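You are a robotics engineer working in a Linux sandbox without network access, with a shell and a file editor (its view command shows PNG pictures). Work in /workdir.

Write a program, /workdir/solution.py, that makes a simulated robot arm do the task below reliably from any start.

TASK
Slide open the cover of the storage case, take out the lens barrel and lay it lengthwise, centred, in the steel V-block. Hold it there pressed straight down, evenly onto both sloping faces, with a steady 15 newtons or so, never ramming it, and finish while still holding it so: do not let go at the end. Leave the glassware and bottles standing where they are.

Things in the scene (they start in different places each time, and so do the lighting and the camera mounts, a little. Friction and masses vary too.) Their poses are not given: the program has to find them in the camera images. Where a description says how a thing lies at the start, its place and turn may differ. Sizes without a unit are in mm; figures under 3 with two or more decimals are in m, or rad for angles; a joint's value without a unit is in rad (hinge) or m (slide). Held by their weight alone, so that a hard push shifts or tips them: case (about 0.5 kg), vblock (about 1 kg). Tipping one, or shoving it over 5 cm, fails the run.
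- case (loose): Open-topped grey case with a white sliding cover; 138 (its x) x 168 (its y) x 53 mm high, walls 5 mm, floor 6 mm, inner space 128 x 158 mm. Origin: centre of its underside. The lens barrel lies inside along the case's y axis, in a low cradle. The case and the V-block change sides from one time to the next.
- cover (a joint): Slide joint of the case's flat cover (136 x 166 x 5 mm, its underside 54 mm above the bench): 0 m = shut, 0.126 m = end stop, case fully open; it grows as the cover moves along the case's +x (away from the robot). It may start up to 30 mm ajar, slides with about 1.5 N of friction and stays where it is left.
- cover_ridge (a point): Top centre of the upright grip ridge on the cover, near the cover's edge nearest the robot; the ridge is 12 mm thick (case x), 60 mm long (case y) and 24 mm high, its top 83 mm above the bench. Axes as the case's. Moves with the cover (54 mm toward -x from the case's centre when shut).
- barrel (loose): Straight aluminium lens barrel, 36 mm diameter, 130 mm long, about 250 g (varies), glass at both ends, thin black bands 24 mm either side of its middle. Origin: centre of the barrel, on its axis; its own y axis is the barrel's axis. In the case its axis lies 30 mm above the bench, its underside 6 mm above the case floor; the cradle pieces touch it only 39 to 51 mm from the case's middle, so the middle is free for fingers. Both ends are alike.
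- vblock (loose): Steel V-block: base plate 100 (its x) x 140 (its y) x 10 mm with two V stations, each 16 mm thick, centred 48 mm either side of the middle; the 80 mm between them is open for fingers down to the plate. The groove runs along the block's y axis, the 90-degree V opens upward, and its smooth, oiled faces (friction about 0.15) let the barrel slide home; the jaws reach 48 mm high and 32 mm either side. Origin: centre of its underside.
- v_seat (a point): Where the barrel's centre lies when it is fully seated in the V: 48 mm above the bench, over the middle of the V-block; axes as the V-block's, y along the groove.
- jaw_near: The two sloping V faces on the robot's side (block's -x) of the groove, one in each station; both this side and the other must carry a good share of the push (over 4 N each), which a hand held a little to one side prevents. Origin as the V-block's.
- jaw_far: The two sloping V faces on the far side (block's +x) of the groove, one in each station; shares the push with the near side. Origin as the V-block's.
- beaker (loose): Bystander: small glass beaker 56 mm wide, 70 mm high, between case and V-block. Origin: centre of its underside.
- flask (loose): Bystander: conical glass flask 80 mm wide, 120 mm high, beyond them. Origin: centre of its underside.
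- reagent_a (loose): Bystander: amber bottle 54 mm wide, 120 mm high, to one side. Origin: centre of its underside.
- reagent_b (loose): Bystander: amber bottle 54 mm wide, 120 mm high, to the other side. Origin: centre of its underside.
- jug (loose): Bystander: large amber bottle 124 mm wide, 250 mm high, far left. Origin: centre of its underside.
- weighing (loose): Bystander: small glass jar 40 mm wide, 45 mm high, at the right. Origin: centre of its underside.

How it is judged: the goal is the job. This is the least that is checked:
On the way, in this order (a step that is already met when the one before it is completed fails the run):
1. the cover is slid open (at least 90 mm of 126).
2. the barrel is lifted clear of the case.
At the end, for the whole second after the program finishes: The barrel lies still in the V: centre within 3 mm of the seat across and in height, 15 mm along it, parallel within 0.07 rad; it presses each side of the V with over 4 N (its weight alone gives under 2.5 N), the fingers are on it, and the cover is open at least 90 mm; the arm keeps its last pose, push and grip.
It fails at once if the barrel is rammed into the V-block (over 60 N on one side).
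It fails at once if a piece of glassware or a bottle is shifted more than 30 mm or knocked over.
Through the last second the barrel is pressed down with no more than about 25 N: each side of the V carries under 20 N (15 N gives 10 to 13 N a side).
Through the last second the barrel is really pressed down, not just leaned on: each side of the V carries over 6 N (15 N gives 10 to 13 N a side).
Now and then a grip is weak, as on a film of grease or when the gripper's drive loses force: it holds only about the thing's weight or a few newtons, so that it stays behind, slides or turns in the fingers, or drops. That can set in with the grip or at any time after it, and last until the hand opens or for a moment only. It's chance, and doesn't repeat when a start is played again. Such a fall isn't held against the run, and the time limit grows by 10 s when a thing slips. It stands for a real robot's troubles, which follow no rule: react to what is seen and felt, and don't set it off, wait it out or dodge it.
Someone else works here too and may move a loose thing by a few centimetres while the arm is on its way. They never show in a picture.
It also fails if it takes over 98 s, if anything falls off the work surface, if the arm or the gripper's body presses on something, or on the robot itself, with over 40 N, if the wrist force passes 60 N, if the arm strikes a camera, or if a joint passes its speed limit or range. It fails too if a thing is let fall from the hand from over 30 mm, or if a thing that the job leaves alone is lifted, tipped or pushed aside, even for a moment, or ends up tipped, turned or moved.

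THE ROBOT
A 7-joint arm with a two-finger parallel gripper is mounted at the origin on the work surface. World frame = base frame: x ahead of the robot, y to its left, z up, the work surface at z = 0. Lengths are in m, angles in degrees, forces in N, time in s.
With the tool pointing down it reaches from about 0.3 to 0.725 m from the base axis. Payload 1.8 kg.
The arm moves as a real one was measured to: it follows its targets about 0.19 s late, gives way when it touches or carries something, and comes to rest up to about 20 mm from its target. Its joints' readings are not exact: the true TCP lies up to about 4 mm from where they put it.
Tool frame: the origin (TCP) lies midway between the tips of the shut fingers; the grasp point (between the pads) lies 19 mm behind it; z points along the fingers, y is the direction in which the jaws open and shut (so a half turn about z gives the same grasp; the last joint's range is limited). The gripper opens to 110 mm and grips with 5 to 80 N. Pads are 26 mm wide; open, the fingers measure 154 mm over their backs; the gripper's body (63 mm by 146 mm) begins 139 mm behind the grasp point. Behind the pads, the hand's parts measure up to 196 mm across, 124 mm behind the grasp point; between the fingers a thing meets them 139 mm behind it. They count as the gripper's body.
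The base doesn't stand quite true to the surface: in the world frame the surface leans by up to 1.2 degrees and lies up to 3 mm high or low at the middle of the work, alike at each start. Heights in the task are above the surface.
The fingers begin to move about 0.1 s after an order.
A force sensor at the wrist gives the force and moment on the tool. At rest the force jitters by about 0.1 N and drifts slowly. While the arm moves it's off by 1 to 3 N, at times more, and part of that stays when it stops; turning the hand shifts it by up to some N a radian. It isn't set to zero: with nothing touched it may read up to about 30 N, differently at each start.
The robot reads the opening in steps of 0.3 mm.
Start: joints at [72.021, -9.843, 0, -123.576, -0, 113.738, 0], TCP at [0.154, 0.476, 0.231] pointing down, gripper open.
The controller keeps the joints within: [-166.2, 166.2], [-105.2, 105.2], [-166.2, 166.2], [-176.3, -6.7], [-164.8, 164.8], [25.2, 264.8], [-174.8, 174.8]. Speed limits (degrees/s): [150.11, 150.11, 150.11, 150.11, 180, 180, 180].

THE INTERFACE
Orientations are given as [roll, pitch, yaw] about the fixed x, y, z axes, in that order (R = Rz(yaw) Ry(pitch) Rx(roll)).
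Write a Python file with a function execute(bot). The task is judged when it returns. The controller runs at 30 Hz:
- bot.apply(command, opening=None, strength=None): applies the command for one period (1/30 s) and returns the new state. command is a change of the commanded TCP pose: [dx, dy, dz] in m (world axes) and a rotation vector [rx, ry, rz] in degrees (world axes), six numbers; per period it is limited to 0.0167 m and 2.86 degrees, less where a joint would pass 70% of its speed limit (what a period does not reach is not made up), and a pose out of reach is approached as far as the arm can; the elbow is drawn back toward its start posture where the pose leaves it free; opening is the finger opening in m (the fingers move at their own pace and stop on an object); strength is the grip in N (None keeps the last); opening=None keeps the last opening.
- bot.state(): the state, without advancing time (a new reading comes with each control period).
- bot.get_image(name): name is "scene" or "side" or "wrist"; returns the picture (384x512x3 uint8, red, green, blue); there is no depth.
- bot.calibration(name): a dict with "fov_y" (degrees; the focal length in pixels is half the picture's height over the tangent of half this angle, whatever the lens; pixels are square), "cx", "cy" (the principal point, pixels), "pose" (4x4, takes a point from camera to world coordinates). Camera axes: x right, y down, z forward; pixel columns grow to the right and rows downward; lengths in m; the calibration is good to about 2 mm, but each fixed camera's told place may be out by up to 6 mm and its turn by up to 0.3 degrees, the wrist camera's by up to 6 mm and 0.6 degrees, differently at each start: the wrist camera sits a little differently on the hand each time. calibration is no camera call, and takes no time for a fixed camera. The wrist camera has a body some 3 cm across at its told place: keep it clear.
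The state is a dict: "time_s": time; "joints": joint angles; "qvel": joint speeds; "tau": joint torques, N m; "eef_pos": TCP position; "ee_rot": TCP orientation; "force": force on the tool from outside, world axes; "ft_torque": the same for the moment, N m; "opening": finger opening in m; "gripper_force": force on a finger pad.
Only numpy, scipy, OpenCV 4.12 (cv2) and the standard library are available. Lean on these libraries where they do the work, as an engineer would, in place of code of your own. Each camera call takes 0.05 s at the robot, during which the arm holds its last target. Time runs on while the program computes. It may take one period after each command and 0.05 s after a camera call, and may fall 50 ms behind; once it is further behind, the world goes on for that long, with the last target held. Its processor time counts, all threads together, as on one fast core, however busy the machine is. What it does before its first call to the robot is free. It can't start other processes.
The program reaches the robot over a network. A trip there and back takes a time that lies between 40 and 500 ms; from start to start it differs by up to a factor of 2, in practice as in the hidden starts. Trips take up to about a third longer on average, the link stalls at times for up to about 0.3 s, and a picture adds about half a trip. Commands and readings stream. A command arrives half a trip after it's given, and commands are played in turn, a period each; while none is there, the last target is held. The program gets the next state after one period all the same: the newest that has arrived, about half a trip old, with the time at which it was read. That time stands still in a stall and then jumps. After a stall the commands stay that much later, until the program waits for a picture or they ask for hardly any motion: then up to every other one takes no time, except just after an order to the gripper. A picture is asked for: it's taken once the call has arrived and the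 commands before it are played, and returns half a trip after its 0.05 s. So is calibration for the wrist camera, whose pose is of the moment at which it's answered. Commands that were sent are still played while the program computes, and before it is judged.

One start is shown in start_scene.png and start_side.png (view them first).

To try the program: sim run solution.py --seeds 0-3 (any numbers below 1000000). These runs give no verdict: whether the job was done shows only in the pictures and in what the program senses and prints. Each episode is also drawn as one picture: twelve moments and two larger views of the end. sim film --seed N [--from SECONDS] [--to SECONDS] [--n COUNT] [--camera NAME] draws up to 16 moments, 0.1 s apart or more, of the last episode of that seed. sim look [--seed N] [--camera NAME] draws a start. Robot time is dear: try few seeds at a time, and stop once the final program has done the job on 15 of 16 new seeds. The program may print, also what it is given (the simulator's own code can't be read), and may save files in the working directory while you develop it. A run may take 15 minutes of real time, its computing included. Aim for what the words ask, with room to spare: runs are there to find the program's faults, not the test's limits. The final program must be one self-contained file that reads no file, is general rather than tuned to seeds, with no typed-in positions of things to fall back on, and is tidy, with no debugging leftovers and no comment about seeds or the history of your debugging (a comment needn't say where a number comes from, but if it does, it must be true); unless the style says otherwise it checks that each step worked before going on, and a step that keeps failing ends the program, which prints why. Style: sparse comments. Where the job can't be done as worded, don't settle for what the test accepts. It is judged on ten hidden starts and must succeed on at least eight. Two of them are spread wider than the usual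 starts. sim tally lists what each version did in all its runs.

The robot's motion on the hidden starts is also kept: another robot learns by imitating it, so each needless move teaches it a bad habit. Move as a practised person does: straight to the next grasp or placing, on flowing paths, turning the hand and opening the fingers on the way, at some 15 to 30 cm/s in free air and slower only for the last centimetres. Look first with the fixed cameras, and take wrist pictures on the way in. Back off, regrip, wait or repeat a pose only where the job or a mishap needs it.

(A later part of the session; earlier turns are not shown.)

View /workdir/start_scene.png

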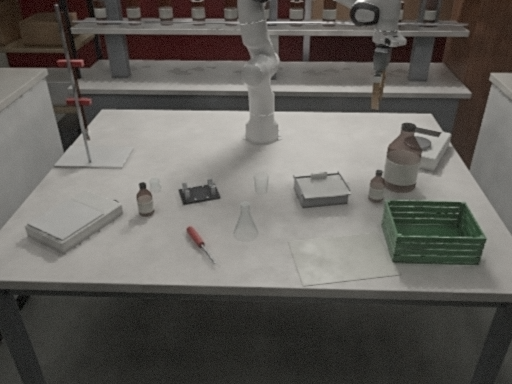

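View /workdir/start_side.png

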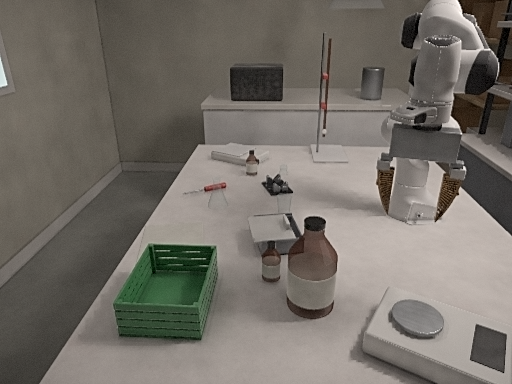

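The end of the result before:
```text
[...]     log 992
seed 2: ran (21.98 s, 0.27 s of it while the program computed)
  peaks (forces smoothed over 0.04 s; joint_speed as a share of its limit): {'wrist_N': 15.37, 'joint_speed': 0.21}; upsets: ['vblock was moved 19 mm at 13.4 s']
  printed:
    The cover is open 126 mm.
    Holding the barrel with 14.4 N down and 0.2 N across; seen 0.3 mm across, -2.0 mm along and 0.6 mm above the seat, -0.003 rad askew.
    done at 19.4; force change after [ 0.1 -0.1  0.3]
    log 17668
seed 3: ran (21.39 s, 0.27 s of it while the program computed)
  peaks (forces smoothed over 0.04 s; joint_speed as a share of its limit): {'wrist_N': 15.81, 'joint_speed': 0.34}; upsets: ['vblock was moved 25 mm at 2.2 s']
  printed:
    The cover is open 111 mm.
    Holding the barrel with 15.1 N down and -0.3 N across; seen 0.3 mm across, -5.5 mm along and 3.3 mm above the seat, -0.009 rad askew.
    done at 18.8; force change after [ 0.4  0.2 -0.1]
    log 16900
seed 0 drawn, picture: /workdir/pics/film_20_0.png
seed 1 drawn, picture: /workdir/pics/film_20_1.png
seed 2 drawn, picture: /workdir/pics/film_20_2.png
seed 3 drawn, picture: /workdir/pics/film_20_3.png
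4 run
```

```bash
cd /workdir; python3 show.py - 98455 992 17668 16900; python3 show.py t 992 | grep -E "^[0-9]" | sed -n 22,110p; python3 show.py - 98455 992 17668 16900 >/dev/null
```

View /workdir/v.png

View /workdir/pics/film_20_1.png

```text
== 98455
  fingers [-2.3  0.9 -2.9 -0.3  0.4 -0.2  0. ] 0.77
     1 case_model [437.  206.1   0.  -20.    0.    0.    2. ] 0.56  0.11s
     1 block_model [468.4 -70.7   0.   10.2   0.    0.    0. ] 0.84  0.07s
     2 case_model [457.4 204.    0.  -20.1   0.    0.    2. ] 0.57  0.02s
     2 block_model [489.6 -64.1   0.    9.6   0.    0.    0. ] 0.75  0.02s
 view 3 t 2.85 tick 53 tcp [406.5 214.8 132.3] err [-2.  -9.  -5.7] [-179.9    0.1   69.6] qv 2.9
     3 case_model [464.5 197.2  -0.4 -20.5  -0.1  -0.    2.1] 0.74  0.05s
 view 4 t 8.10 tick 203 tcp [466.  196.4  86.5] err [-3.1  1.  -3. ] [-179.5    0.4   69.8] qv 2.0
     4 case_model [467.5 196.4  -0.5 -20.8   0.1   0.  120.8] 0.69  0.13s
     4 barrel_model [465.3 204.4  33.9 -21.    2.6   0.    0. ] 0.85  0.02s
 view 5 t 12.17 tick 315 tcp [484.5 -69.6  86.6] err [-5.1  1.  -3.4] [-179.4   -0.2   99.9] qv 3.3
     5 barrel_model [484.2 -65.9 105.7   9.9   1.9   0.    0. ] 0.75  0.03s
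     5 block_model [493.5 -77.6  -2.2  10.1  -0.   -0.    0. ] 0.88  0.04s
 view 6 t 17.62 tick 470 tcp [493.1 -78.8  31.2] err [-1.3  1.7 -4. ] [-179.7   -0.2   99.8] qv 0.8
     6 barrel_model [492.5 -74.9  49.    9.5   1.6   0.    0. ] 0.85  0.03s
     6 block_model [492.5 -75.4  -1.   10.    0.    0.    0. ] 0.88  0.03s
== 992
  fingers [-1.4 -4.4 -2.3 -0.2  0.1 -0.2  0. ] 0.77
     1 case_model [ 576.8 -175.3    0.     9.9    0.     0.    28.5] 0.68  0.11s
     1 block_model [579.5 229.3   0.   -4.3   0.    0.    0. ] 0.82  0.07s
     2 case_model [ 566.4 -173.4    0.    10.1    0.     0.    22.1] 0.61  0.02s
     2 block_model [573.9 224.9   0.   -3.8   0.    0.    0. ] 0.75  0.02s
 view 3 t 4.28 tick 96 tcp [ 539.6 -182.8  133.7] err [-1.6 -3.1 -4.3] [180.    0.4  99.6] qv 14.4
     3 case_model [ 569.6 -185.6   -3.6    8.9   -0.1    0.1   23.3] 0.76  0.08s
 view 4 t 9.75 tick 252 tcp [ 567.4 -187.6   85.2] err [-2.2 -2.1 -1.3] [-179.2   -0.3   98.4] qv 4.9
     4 case_model [ 560.6 -181.6   -3.9    8.9   -0.2    0.2  127.6] 0.63  0.13s
     4 barrel_model [ 565.1 -176.4   26.8    8.9    1.1    0.     0. ] 0.75  0.02s
 view 5 t 13.61 tick 358 tcp [ 571.  -179.   133.5] err [ 5.4 -1.4  5.5] [179.1   0.4  98.8] qv 0.6
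     5 barrel_model [ 597.4 -154.1   53.7    9.1    0.8    0.     0. ] 0.52  0.16s
 view 6 t 13.61 tick 358 tcp [ 571.  -179.   133.5] err [ 5.4 -1.4  5.5] [179.1   0.4  98.8] qv 0.6
     6 barrel_model [ 482.9 -168.8   18.    11.1    0.     0.     0. ] 0.50  0.10s
 view 7 t 15.04 tick 384 tcp [ 481.4 -169.3  143.9] err [-1.5 -0.5  0.9] [-179.7   -0.2  100.6] qv 7.7
     7 barrel_model [ 561.3 -178.4   32.2    8.7   -1.2    0.     0. ] 0.65  0.20s
 view 8 t 16.26 tick 409 tcp [ 562.5 -178.8  139. ] err [ 1.2 -0.4 -4. ] [179.6   0.5  99.1] qv 7.6
     8 barrel_model [ 567.2 -178.2   28.5    9.     1.3    0.     0. ] 0.73  0.18s
 view 9 t 21.29 tick 548 tcp [570.5 229.6  85.2] err [-3.4  0.3 -4.8] [-179.7    0.1   85.6] qv 3.0
     9 barrel_model [569.2 231.5 101.2  -4.   -1.    0.    0. ] 0.76  0.03s
     9 block_model [584.3 226.9  -0.   -4.8   0.   -0.    0. ] 0.66  0.03s
 view 10 t 24.75 tick 645 tcp [577.2 225.9  30. ] err [-5.   0.2 -5.6] [-179.1    0.3   85.2] qv 0.9
     10 barrel_model [577.6 227.9  48.6  -4.5   0.7   0.    0. ] 0.81  0.04s
     10 block_model [577.4 226.9   0.4  -4.7   0.    0.    0. ] 0.83  0.02s
== 17668
  fingers [-2.9  1.  -0.2  0.2 -0.3 -0.2  0. ] 0.78
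     1 case_model [520.4 149.3   0.  -18.1   0.    0.   26.2] 0.59  0.10s
     1 block_model [ 438.5 -269.2    0.   -19.1    0.     0.     0. ] 0.84  0.04s
     2 case_model [530.9 149.8   0.  -18.6   0.    0.   18.2] 0.57  0.02s
     2 block_model [ 444.4 -262.2    0.   -20.9    0.     0.     0. ] 0.84  0.02s
 view 3 t 3.66 tick 65 tcp [503.8 152.2 134.4] err [-0.7 -5.7 -3.6] [-179.7    0.2   71.5] qv 5.7
     3 case_model [527.8 137.5  -2.2 -18.9   0.   -0.1  19.8] 0.72  0.13s
 view 4 t 9.22 tick 217 tcp [525.4 139.7  86. ] err [-2.4  2.3 -1.8] [-179.2    0.3   71.6] qv 3.1
     4 case_model [526.8 138.1  -2.  -19.    0.1   0.  121.2] 0.57  0.13s
     4 barrel_model [522.1 140.9  28.7 -19.3   0.7   0.    0. ] 0.70  0.02s
 view 5 t 14.30 tick 355 tcp [ 438.5 -264.6   85.5] err [-5.9  4.7 -4.5] [-179.5   -0.    70.9] qv 5.8
     5 barrel_model [ 438.7 -261.9  105.1  -19.1    0.9    0.     0. ] 0.77  0.04s
     5 block_model [ 450.5 -289.6   -0.   -20.7    0.     0.     0. ] 0.77  0.04s
 view 6 t 18.97 tick 484 tcp [ 448.  -286.6   26.5] err [-2.1  4.5 -9.6] [-179.2   -0.3   69.1] qv 1.4
     6 barrel_model [ 449.3 -283.5   46.3  -20.9    0.6    0.     0. ] 0.84  0.02s
     6 block_model [ 449.8 -281.5   -2.3  -20.7   -0.1   -0.     0. ] 0.72  0.03s
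== 16900
  fingers [ 1.3 -0.5 -3.7 -0.2  0.1 -0.2  0. ] 0.77
     1 case_model [ 511.  -161.1    0.    23.8    0.     0.    23.6] 0.55  0.10s
     1 block_model [443.3 235.4   0.  -14.7   0.    0.    0. ] 0.82  0.06s
     2 case_model [ 503.7 -173.5    0.    24.3    0.     0.    21.8] 0.60  0.02s
     2 block_model [447.6 225.2   0.  -17.2   0.    0.    0. ] 0.52  0.02s
 view 3 t 4.41 tick 92 tcp [ 471.  -173.7  135.8] err [-4.9 -0.3 -2.2] [-179.5   -0.5  113.5] qv 13.9
     3 case_model [ 525.1 -161.8   -2.4   22.8   -0.1    0.3   -0.1] 0.69  0.14s
 view 4 t 10.22 tick 252 tcp [ 526.  -163.8   84.5] err [ 0.9 -2.  -3.1] [-179.7   -0.3  112.4] qv 2.5
     4 case_model [ 525.8 -154.    -3.2   22.6   -0.     0.3  110.5] 0.65  0.10s
     4 barrel_model [ 512.9 -160.3   29.7   22.6    1.8    0.     0. ] 0.84  0.02s
 view 5 t 15.22 tick 385 tcp [446.3 230.   88.2] err [-1.4 -5.4 -1.8] [179.8   0.   75.1] qv 1.1
     5 barrel_model [445.6 228.5 105.4 -15.    2.1   0.    0. ] 0.79  0.02s
     5 block_model [439.8 259.1   1.5 -16.6  -0.    0.    0. ] 0.85  0.02s
 view 6 t 18.56 tick 476 tcp [434.2 258.8  35.4] err [-4.   1.3 -4.4] [-179.3    0.5   73.6] qv 2.0
     6 barrel_model [434.2 257.3  53.1 -16.5   1.7   0.    0. ] 0.80  0.02s
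     6 block_model [435.4 262.7   1.8 -16.   -0.   -0.    0. ] 0.72  0.03s
84 3.66 [ 522.1 -147.4  142.5   99.9] [-48.7  72.6  10.9] [-0.4 -1.8 -0.4] F [ 0.2  0.7 -1. ] [-1.3 -0.4  1. ] L [0. 0. 0.] T [-0.1  0.1  0.5] 52.9 0
88 3.79 [ 536.3 -171.4  139.2   99.9] [-44.5  66.3  11. ] [-0.6 -1.9 -0.5] F [1.3 0.8 0. ] [-1.4 -0.5  1. ] L [0. 0. 0.] T [-0.   0.3  0.5] 52.9 0
92 3.92 [ 541.  -179.3  138.    99.9] [-29.6  42.4   8.9] [-0.9 -1.7 -0.6] F [-0.9  0.5 -1.8] [-1.4 -0.5  0.9] L [0. 0. 0.] T [0.  0.4 0.4] 52.9 0
96 4.34 [ 541.2 -179.7  138.    99.9] [-0.6 -0.9 -5.5] [ 0.   0.3 -0. ] F [ 0.8  0.6 -0.2] [-0.6 -0.8  1.1] L [0. 0. 0.] T [0.1 0.8 0.4] 52.9 0
100 4.47 [ 541.1 -180.2  136.2   99.9] [ 0.9  2.4 -3.8] [0.  0.3 0.3] F [ 0.4  0.8 -0. ] [-0.1 -0.4  1.1] L [0. 0. 0.] T [0.1 0.6 1.1] 52.9 0
104 4.62 [ 540.5 -183.5  124.8   99.7] [2.2 5.8 8. ] [-0.1  0.2  0.5] F [0.6 0.5 0.1] [-0.6 -0.6  1.1] L [0. 0. 0.] T [-0.1  0.1  1.5] 52.9 0
108 4.75 [ 539.6 -188.3  105.6   99.4] [ 2.6 10.1 26.1] [-0.   0.1  0.6] F [0.9 0.8 0.5] [-0.7 -1.2  1.1] L [0. 0. 0.] T [-0.5 -0.5  1.7] 52.9 0
112 4.89 [ 539.3 -190.2   89.5   99.1] [-0.1 10.1 35.5] [ 0.1 -0.3  0.6] F [0.7 0.8 0.9] [-0.3 -0.7  1. ] L [0. 0. 0.] T [-0.5 -1.2  1.8] 52.9 0
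116 5.03 [ 539.3 -190.3   76.2   98.9] [-2.9  5.7 32.3] [ 0.2 -0.5  0.4] F [ 0.2 -0.1  0.4] [-1.1 -0.5  0.9] L [0. 0. 0.] T [-0.1 -1.7  2.1] 52.9 0
120 5.16 [ 539.3 -190.3   67.1   98.9] [-5.4  1.8 22.2] [ 0.5 -0.5  0.1] F [ 0.1 -0.6 -0.2] [-1.4 -0.4  1. ] L [0. 0. 0.] T [ 0.7 -2.2  2.2] 52.9 0
124 5.27 [ 539.3 -190.3   64.5   98.9] [-5.6  0.9 11.8] [ 0.7 -0.4 -0.1] F [ 0.6  0.5 -1.2] [-1.1 -0.5  1. ] L [0. 0. 0.] T [ 1.8 -2.5  2.3] 52.9 0
128 5.42 [ 539.3 -190.3   64.4   98.9] [-4.5  1.  -0.3] [ 0.8 -0.2 -0. ] F [ 0.4  0.4 -1.2] [-0.6 -0.7  1. ] L [0. 0. 0.] T [ 2.9 -2.6  2.4] 52.9 0
132 5.56 [ 539.3 -190.3   64.4   98.9] [-3.1  1.5 -3.1] [ 0.6 -0.3  0. ] F [0.8 0.8 0.3] [-0.2 -0.5  0.8] L [0. 0. 0.] T [ 3.7 -2.9  2.8] 52.9 0
136 5.68 [ 539.3 -190.3   64.4   98.9] [-1.9  0.9 -3.6] [ 0.4 -0.2  0.1] F [ 0.3  0.7 -0.2] [-0.8 -0.6  1. ] L [0. 0. 0.] T [ 4.2 -3.1  3.4] 52.9 0
140 5.83 [ 539.3 -190.3   64.4   98.9] [-1.   0.4 -3.9] [ 0.3 -0.2  0.1] F [ 0.2  0.5 -0.1] [-0.8 -0.6  1.2] L [0. 0. 0.] T [ 4.5 -3.3  4.2] 52.9 0
144 5.96 [ 539.3 -190.3   64.4   98.9] [-0.3  0.3 -2.9] [ 0.1 -0.2  0.2] F [ 0.   0.6 -0.3] [-0.7 -0.6  1.1] L [0. 0. 0.] T [ 4.6 -3.3  4.4] 52.9 0
148 6.09 [ 539.3 -190.3   64.4   98.9] [ 0.3  0.3 -1.3] [-0.  -0.2  0.1] F [0.4 0.7 0.1] [-0.7 -0.4  1. ] L [0. 0. 0.] T [ 4.6 -3.3  4.4] 52.6 0
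152 6.22 [ 539.3 -190.3   64.4   98.9] [ 0.8  0.3 -0.1] [-0.1 -0.2  0.1] F [-2.2 -0.   1.5] [-4.2 11.2  1.1] L [0. 0. 0.] T [ 4.6 -3.3  4.4] 12.1 3
156 6.35 [ 540.  -190.1   64.3   98.9] [0. 0. 0.] [-0.1 -0.2  0.1] F [ 0.3  0.6 -0.1] [-1.  -0.5  1.1] L [ 0.  0. -9.] T [ 4.6 -3.3  4.4] 9.8 40
160 6.49 [ 540.  -190.1   64.3   98.9] [ 0.   0.1 -0. ] [-0.1 -0.2  0.1] F [0.2 0.6 0. ] [-1.2 -0.4  0.9] L [ 0.  0. -9.] T [ 4.6 -3.3  4.4] 9.8 40
164 6.62 [ 540.1 -190.    64.3   98.9] [-0.3  0.1 -0.3] [-0.1 -0.2  0.2] F [-0.8  1.1  8.1] [0.8 3.2 1. ] L [ 1.5  0.2 -9.4] T [ 4.6 -3.3  4.4] 9.8 40
168 6.76 [ 543.7 -189.5   64.3   98.9] [-3.9 -0.4 -0.3] [-0.  -0.2  0.1] F [0.3 0.2 8.4] [-2.  -0.4  1.2] L [ 1.5  0.2 -9.6] T [ 4.6 -3.3  4.4] 9.8 40
172 6.88 [ 554.6 -187.8   64.3   98.9] [-14.6  -2.   -0.3] [-0.  -0.1  0.1] F [-1.2  0.4  8.5] [-0.9  5.1  1.3] L [ 1.5  0.2 -9.7] T [ 4.7 -3.4  4.4] 9.8 40
176 7.03 [ 569.  -185.6   64.3   98.9] [-26.5  -3.8  -0.2] [-0.1 -0.1  0.1] F [-2.1 -0.6  6.7] [-3.4  6.5  1.4] L [  1.5   0.2 -10. ] T [ 4.7 -3.4  4.4] 9.8 40
180 7.15 [ 583.4 -183.4   64.3   98.9] [-32.5  -4.6  -0.3] [-0.2  0.   0.1] F [-2.2  0.1  6.6] [-4.6  7.3  1.4] L [  1.5   0.2 -10.6] T [ 4.6 -3.5  4.4] 9.8 40
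184 7.29 [ 597.9 -181.1   64.3   98.9] [-32.5  -4.5  -0.4] [-0.3  0.1  0. ] F [-1.5 -2.   6.9] [-4.6  7.   1.5] L [  1.5   0.2 -11.1] T [ 4.6 -3.5  4.4] 9.8 40
188 7.42 [ 612.4 -178.9   64.3   98.9] [-32.1  -4.3  -0.4] [-0.3  0.1  0. ] F [-1.5 -1.   7.8] [-4.2  6.8  1.4] L [  1.5   0.2 -11.5] T [ 4.6 -3.6  4.4] 9.8 40
192 7.56 [ 626.1 -176.8   64.3   98.9] [-31.1  -4.   -0.6] [-0.3  0.1  0. ] F [-1.7 -1.2  8. ] [-4.1  6.6  1.4] L [  1.5   0.2 -11.8] T [ 4.6 -3.7  4.4] 9.8 40
196 7.69 [ 634.2 -175.5   64.3   98.9] [-24.6  -2.8  -0.6] [-0.3  0.1  0. ] F [-1.5 -1.6  8.9] [-4.1  6.4  1.5] L [  1.5   0.2 -12. ] T [ 4.5 -3.8  4.4] 9.8 40
200 7.83 [ 635.8 -175.3   64.3   98.9] [-12.4  -0.9  -0.7] [-0.3  0.   0. ] F [-1.6  0.2 10.7] [-3.5  5.9  1.5] L [  1.5   0.2 -12. ] T [ 4.5 -3.9  4.4] 9.8 40
204 7.95 [ 635.8 -175.3   64.3   98.9] [-2.9  0.7 -0.8] [-0.3 -0.   0. ] F [ 0.   0.  11.2] [-2.2  5.3  1.3] L [1.5 0.2 0. ] T [ 4.5 -4.1  4.4] 9.8 40
208 8.09 [ 635.8 -175.3   64.3   98.9] [ 1.3  1.3 -0.7] [-0.4 -0.1  0. ] F [-0.7  0.7  6.1] [-0.1  5.4  1.5] L [0. 0. 0.] T [ 4.4 -4.3  4.4] 9.8 40
212 8.22 [ 635.8 -175.3   64.3   98.9] [ 1.6  1.2 -0.4] [-0.3 -0.   0.1] F [-1.1  0.7  0.4] [0.3 5.2 1.1] L [0. 0. 0.] T [ 4.1 -4.6  4.4] 9.8 40
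216 8.35 [ 635.8 -175.3   64.3   98.9] [ 1.8  1.  -0.2] [-0.3  0.   0.1] F [ 0.2  0.7 -0.1] [-0.5 -0.5  1.2] L [0. 0. 0.] T [ 3.8 -4.8  4.4] 23.9 0
220 8.48 [ 635.8 -175.3   64.3   98.9] [ 2.7 -0.3  0.8] [-0.4  0.1  0.1] F [ 0.5  0.8 -0.1] [-0.6 -0.5  1. ] L [0. 0. 0.] T [ 3.4 -4.9  4.3] 50.9 0
224 8.62 [ 635.8 -175.3   67.3   98.9] [ 2.9 -1.5 -1.9] [-0.4  0.2  0. ] F [0.4 0.7 0. ] [-0.7 -0.4  1.2] L [0. 0. 0.] T [ 2.8 -4.8  4.3] 52.9 0
228 8.75 [ 635.6 -175.3   79.8   98.9] [  2.7  -1.8 -14.5] [-0.3  0.2  0. ] F [ 0.5  0.6 -0.1] [-0.7 -0.5  1. ] L [0. 0. 0.] T [ 2.2 -4.4  4.2] 52.9 0
232 8.89 [ 630.3 -176.1   94.6   98.9] [  7.3  -0.8 -27.6] [-0.1  0.1  0. ] F [ 0.1  0.3 -1.2] [-0.6 -0.2  1. ] L [0. 0. 0.] T [ 1.8 -4.1  4.2] 52.9 0
236 9.01 [ 613.1 -178.8  100.    98.9] [ 24.5   1.9 -25.2] [0.1 0.  0. ] F [ 0.4  0.6 -1.8] [-0.6 -0.9  1. ] L [0. 0. 0.] T [ 1.5 -3.8  4.2] 52.9 0
240 9.16 [ 591.6 -182.2   97.6   98.9] [43.1  4.  -5.8] [-0.   0.1 -0. ] F [1.1 1.1 0.8] [ 0.  -1.1  0.9] L [0. 0. 0.] T [ 1.3 -3.5  4.2] 52.9 0
244 9.29 [ 576.  -184.6   90.8   98.9] [45.2  2.3 10.5] [-0.   0.1 -0.3] F [1.9 1.5 1. ] [-0.2 -1.5  1. ] L [0. 0. 0.] T [ 1.  -3.3  4.2] 52.9 0
248 9.41 [ 570.1 -185.5   86.8   98.9] [31.  -1.  14.2] [ 0.3 -0.  -0.5] F [ 0.1  1.  -0.1] [-0.9 -0.4  0.9] L [0. 0. 0.] T [ 0.9 -2.8  4. ] 52.9 0
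252 9.88 [ 569.6 -185.6   86.4   98.9] [-1.8  0.7 -1.6] [ 0.6 -0.3 -0.2] F [ 0.4  0.6 -0.1] [-0.5 -0.8  1. ] L [0. 0. 0.] T [ 0.9 -2.2  3.9] 52.9 0
256 10.01 [ 569.3 -185.    85.    98.9] [-0.7  1.   0.6] [ 0.5 -0.3 -0.1] F [ 0.4  0.6 -0.1] [-0.6 -0.8  1. ] L [0. 0. 0.] T [ 1.1 -2.4  4.1] 52.9 0
260 10.15 [ 567.7 -181.7   75.9   98.9] [ 1.2 -2.6 10.3] [ 0.5 -0.3 -0.1] F [0.4 0.4 0.2] [-0.9 -0.8  1.1] L [0. 0. 0.] T [ 1.3 -2.6  4. ] 52.9 0
264 10.28 [ 565.6 -177.6   59.8   98.9] [ 3.6 -6.6 25.2] [ 0.3 -0.2 -0.1] F [ 1.1 -0.2  0.8] [-1.1 -0.9  1. ] L [0. 0. 0.] T [ 1.3 -2.8  3.9] 52.9 0
268 10.42 [ 565.1 -176.4   43.4   98.9] [ 2.8 -5.1 34.3] [ 0.1 -0.1  0. ] F [0.3 0.2 0.8] [-1.  -0.8  0.9] L [0. 0. 0.] T [ 1.3 -2.9  3.8] 52.9 0
272 10.55 [ 565.1 -176.4   28.5   98.9] [-0.3 -0.5 34.4] [-0.  -0.   0.1] F [ 0.2 -0.  -0.2] [-0.3 -0.3  1. ] L [0. 0. 0.] T [ 1.4 -3.1  3.9] 52.9 0
276 10.67 [ 565.1 -176.4   17.7   98.9] [-2.4  1.8 29.5] [0.  0.  0.1] F [-0.2  0.8 -0. ] [-0.2 -0.4  1.1] L [0. 0. 0.] T [ 1.8 -3.4  4. ] 52.9 0
280 10.82 [ 565.1 -176.4   12.1   98.9] [-3.5  1.8 16.3] [0.1 0.  0.2] F [-0.4  1.4 -0.5] [-0.5 -0.4  0.9] L [0. 0. 0.] T [ 2.3 -3.8  4.1] 52.9 0
284 10.95 [ 565.1 -176.4   10.8   98.9] [-3.6  0.9  5.9] [0.2 0.  0.1] F [0.8 1.  0. ] [-0.7 -0.6  0.9] L [0. 0. 0.] T [ 3.1 -4.1  4.2] 52.9 0
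288 11.07 [ 565.1 -176.4   10.8   98.9] [-3.5  0.3  0.4] [0.2 0.  0. ] F [ 0.1  0.6 -0.1] [-0.8 -0.6  0.8] L [0. 0. 0.] T [ 3.6 -4.2  4.1] 52.9 0
292 11.21 [ 565.1 -176.4   10.8   98.9] [-3.2 -0.  -0.4] [ 0.1  0.  -0. ] F [0.5 0.5 0.3] [-0.8 -0.6  1. ] L [0. 0. 0.] T [ 3.6 -4.2  4.1] 52.9 0
296 11.34 [ 565.1 -176.4   10.8   98.9] [-2.  -0.2 -0.1] [-0.   0.1 -0. ] F [ 4.3  2.5 -0.1] [  4.8 -15.5   1. ] L [0. 0. 0.] T [ 3.6 -4.2  4.1] 38.8 3
300 11.47 [ 565.1 -176.4   10.9   98.9] [-0.7 -0.2  0.2] [-0.2  0.2  0.1] F [-0.2  1.  -0.6] [1.1 2.2 1. ] L [0.  0.  2.5] T [ 3.7 -4.2  4.1] 32.7 55
304 11.62 [ 565.1 -176.4   14.8   98.9] [-0.7 -0.2 -3.8] [-0.2  0.2  0. ] F [-0.6  1.  -0.1] [0.9 2.7 1.2] L [0.  0.  2.5] T [ 3.8 -4.2  4.1] 33.0 20
308 11.74 [ 565.1 -176.4   31.7   98.9] [ -0.7  -0.2 -20.7] [-0.2  0.1  0. ] F [-0.5  0.9  0.2] [0.4 3.  1.2] L [0.  0.  2.5] T [ 3.9 -4.1  4.1] 33.0 18
312 11.88 [ 565.1 -176.4   57.5   98.9] [ -0.8  -0.2 -44.3] [-0.2  0.1  0. ] F [-0.3  0.8 -3. ] [-0.9  0.7  0.9] L [0.  0.  2.5] T [ 4.1 -4.1  4.1] 33.0 18
316 12.01 [ 565.1 -176.4   84.1   98.9] [ -0.1  -0.4 -58.8] [ 0.1 -0.1  0.1] F [ 0.9 -0.5 -3.9] [-0.8  1.9  1.1] L [0.  0.  2.5] T [ 4.2 -4.1  4. ] 33.0 18
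320 12.13 [ 565.7 -177.6   40.4   98.9] [ 2.5 -1.1 14.5] [ 0.  -0.   0.1] F [ 1.   0.5 -0.5] [-1.3 -0.7  1. ] L [0. 0. 0.] T [ 4.1 -4.   3.6] 7.1 0
324 12.28 [ 565.7 -177.6   40.4   98.9] [ 8.  -1.3 52.5] [-0.7  0.1  0.1] F [0.8 0.9 0.4] [-1.2 -0.7  0.8] L [0. 0. 0.] T [ 3.1 -3.7  2. ] 0.3 0
328 12.41 [ 565.7 -177.6   40.4   98.9] [ 9.3  0.1 67.3] [-1.4  0.3  0.2] F [0.8 0.4 5.9] [-0.5 -1.3  1. ] L [0. 0. 0.] T [ 1.5 -3.5  0.4] 26.3 0
332 12.53 [ 565.7 -177.6   40.4   98.9] [ 3.   1.1 40.7] [-0.7  0.   0.1] F [-0.   0.2  1.5] [-0.7 -0.3  1. ] L [0. 0. 0.] T [ 0.2 -3.6 -1.2] 50.9 0
336 12.68 [ 565.7 -177.6   44.4   98.9] [-5.9  1.9 -0.1] [ 0.7 -0.5 -0. ] F [-0.1  0.9 -1. ] [-0.7 -0.1  1. ] L [0. 0. 0.] T [ 0.4 -3.9 -2.7] 52.9 0
340 12.82 [ 565.7 -177.6   61.3   98.9] [ -8.9   2.  -30.6] [ 1.4 -0.7 -0. ] F [ 0.5  0.6 -1.8] [-0.8 -0.4  0.9] L [0. 0. 0.] T [ 1.9 -4.3 -1.9] 52.9 0
344 12.94 [ 565.7 -177.6   87.1   98.9] [ -6.1   0.8 -53. ] [ 1.1 -0.5  0. ] F [ 0.7  1.1 -0.8] [-0.7 -0.4  1.1] L [0. 0. 0.] T [ 3.4 -4.7 -0.3] 52.9 0
348 13.08 [ 565.7 -177.6  111.9   98.9] [  0.5  -0.9 -61.1] [ 0.4 -0.1 -0. ] F [ 0.2  1.5 -1.8] [-1.  -0.8  1. ] L [0. 0. 0.] T [ 4.1 -4.7  0.2] 52.9 0
352 13.22 [ 565.7 -177.6  125.7   98.9] [  4.9  -1.5 -46.5] [0. 0. 0.] F [2.1 0.1 0.5] [-0.8 -0.8  0.9] L [0. 0. 0.] T [ 3.7 -4.4  0.2] 52.9 0
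356 13.35 [ 565.7 -177.6  128.    98.9] [  7.1  -1.6 -17.8] [-0.5  0.2 -0. ] F [1.4 0.2 0.6] [-0.6 -0.7  0.9] L [0. 0. 0.] T [ 2.5 -4.1  0.2] 52.9 0
360 14.05 [ 565.4 -177.6  128.    98.9] [ 2.2 -0.6  2.2] [-0.5  0.2 -0.1] F [ 0.5  0.7 -0.2] [-0.6 -0.3  0.9] L [0. 0. 0.] T [ 1.7 -3.9 -0.3] 52.9 0
364 14.19 [ 559.  -176.9  129.2   99.1] [ 8.7 -1.3  1. ] [-0.5  0.2 -0.3] F [0.6 0.6 0. ] [-0.6 -0.2  1. ] L [0. 0. 0.] T [ 1.3 -3.8 -0.7] 52.9 0
368 14.32 [ 539.3 -174.8  132.8   99.8] [27.4 -3.4 -3.4] [-0.4  0.2 -1. ] F [0.7 0.8 0.7] [-0.7 -1.1  1. ] L [0. 0. 0.] T [ 0.9 -3.7 -1.1] 52.9 0
372 14.46 [ 513.6 -172.1  137.4  100.6] [ 45.5  -5.4 -11.9] [ 0.2  0.  -1.7] F [ 1.4  1.6 -0.7] [-0.6 -1.9  1. ] L [0. 0. 0.] T [ 0.9 -3.6 -1.1] 52.9 0
376 14.59 [ 492.2 -169.8  141.3  101. ] [ 49.6  -6.6 -17.1] [ 0.7 -0.2 -1.5] F [ 1.2  0.8 -1.3] [-0.8 -1.9  0.9] L [0. 0. 0.] T [ 0.9 -3.6 -0.7] 52.9 0
380 14.72 [ 483.5 -168.9  142.9  101.1] [ 33.9  -6.  -13.9] [ 0.9 -0.4 -0.9] F [ 0.2  0.4 -0.3] [-0.9 -0.8  1.1] L [0. 0. 0.] T [ 1.2 -3.5 -0.2] 52.9 0
384 15.22 [ 482.9 -168.8  143.   101.1] [-2.9  0.4  0.3] [ 0.1 -0.1 -0.4] F [ 0.3  0.5 -0.3] [-0.7 -0.5  1. ] L [0. 0. 0.] T [ 1.2 -3.3  0.3] 52.9 0
388 15.35 [ 484.9 -169.1  143.   101. ] [-5.3  0.9 -0.7] [ 0.1 -0.1 -0.4] F [ 0.6  0.5 -0.1] [-0.7 -0.4  1. ] L [0. 0. 0.] T [ 1.7 -3.4  0.3] 52.9 0
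392 15.48 [ 498.1 -170.7  143.   100.5] [-18.4   2.4  -0.8] [ 0.1 -0.1  0.2] F [0.5 0.3 0.1] [-0.8 -0.5  1. ] L [0. 0. 0.] T [ 2.3 -3.5  0.4] 52.9 0
396 15.62 [ 522.6 -173.7  143.    99.5] [-40.5   5.4  -0.4] [ 0.  -0.   1.2] F [-1.   0.7 -0.4] [-0.4  1.2  1.2] L [0. 0. 0.] T [ 2.7 -3.6  0.5] 52.9 0
400 15.72 [ 546.7 -176.7  143.    98.9] [-54.4   6.8   1.1] [-0.3  0.2  1.6] F [-0.3  0.8 -0.5] [-0.6  0.1  1.1] L [0. 0. 0.] T [ 2.7 -3.6  0.5] 52.9 0
404 15.88 [ 559.5 -178.2  143.    98.7] [-43.4   5.2   2.3] [-0.7  0.6  1. ] F [-0.4  0.6  0. ] [-0.4  0.5  1.1] L [0. 0. 0.] T [ 2.6 -3.6  0.4] 52.9 0
408 16.02 [ 561.3 -178.4  143.    98.7] [-21.7   2.8   2.1] [-0.8  0.6  0.5] F [0.8 0.4 0.3] [-0.5 -0.9  0.9] L [0. 0. 0.] T [ 2.7 -3.6  0.2] 52.9 0
412 16.52 [ 561.4 -178.4  142.3   98.7] [ 2.1 -0.7 -4.2] [-0.1  0.3  0.4] F [ 0.2  0.6 -0.1] [-0.6 -0.3  1.1] L [0. 0. 0.] T [ 2.5 -3.5  0.8] 52.9 0
416 16.65 [ 561.9 -178.4  135.    98.7] [ 1.8 -0.8  3.6] [-0.2  0.3  0.3] F [0.3 0.6 0.1] [-0.8 -0.3  1. ] L [0. 0. 0.] T [ 2.1 -3.4  1. ] 52.9 0
420 16.79 [ 563.2 -178.4  118.    98.8] [ 0.5 -0.9 20.6] [-0.2  0.3  0.3] F [0.2 0.7 0.3] [-0.4 -0.5  1. ] L [0. 0. 0.] T [ 1.7 -3.2  0.8] 52.9 0
424 16.93 [ 564.7 -178.3   98.1   98.8] [-1.9 -0.6 36.6] [-0.   0.3  0.2] F [0.9 0.5 1.6] [-0.5 -0.3  0.9] L [0. 0. 0.] T [ 1.4 -3.1  0.8] 52.9 0
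428 17.04 [ 566.1 -178.3   78.4   98.9] [-3.8 -0.4 44. ] [0.  0.2 0.2] F [0.4 0.6 1. ] [-0.5 -0.4  1. ] L [0. 0. 0.] T [ 1.3 -3.   0.8] 52.9 0
432 17.19 [ 567.  -178.2   60.    98.9] [-4.9 -0.3 37.6] [0.2 0.1 0.1] F [ 0.4  1.4 -1.1] [-0.6 -0.4  0.9] L [0. 0. 0.] T [ 1.6 -2.9  0.8] 52.9 0
436 17.32 [ 567.2 -178.2   43.5   99. ] [-4.5 -0.2 32.5] [ 0.4 -0.   0. ] F [ 0.9  0.  -1.2] [-0.7 -0.7  1. ] L [0. 0. 0.] T [ 2.2 -2.9  1.1] 52.9 0
```

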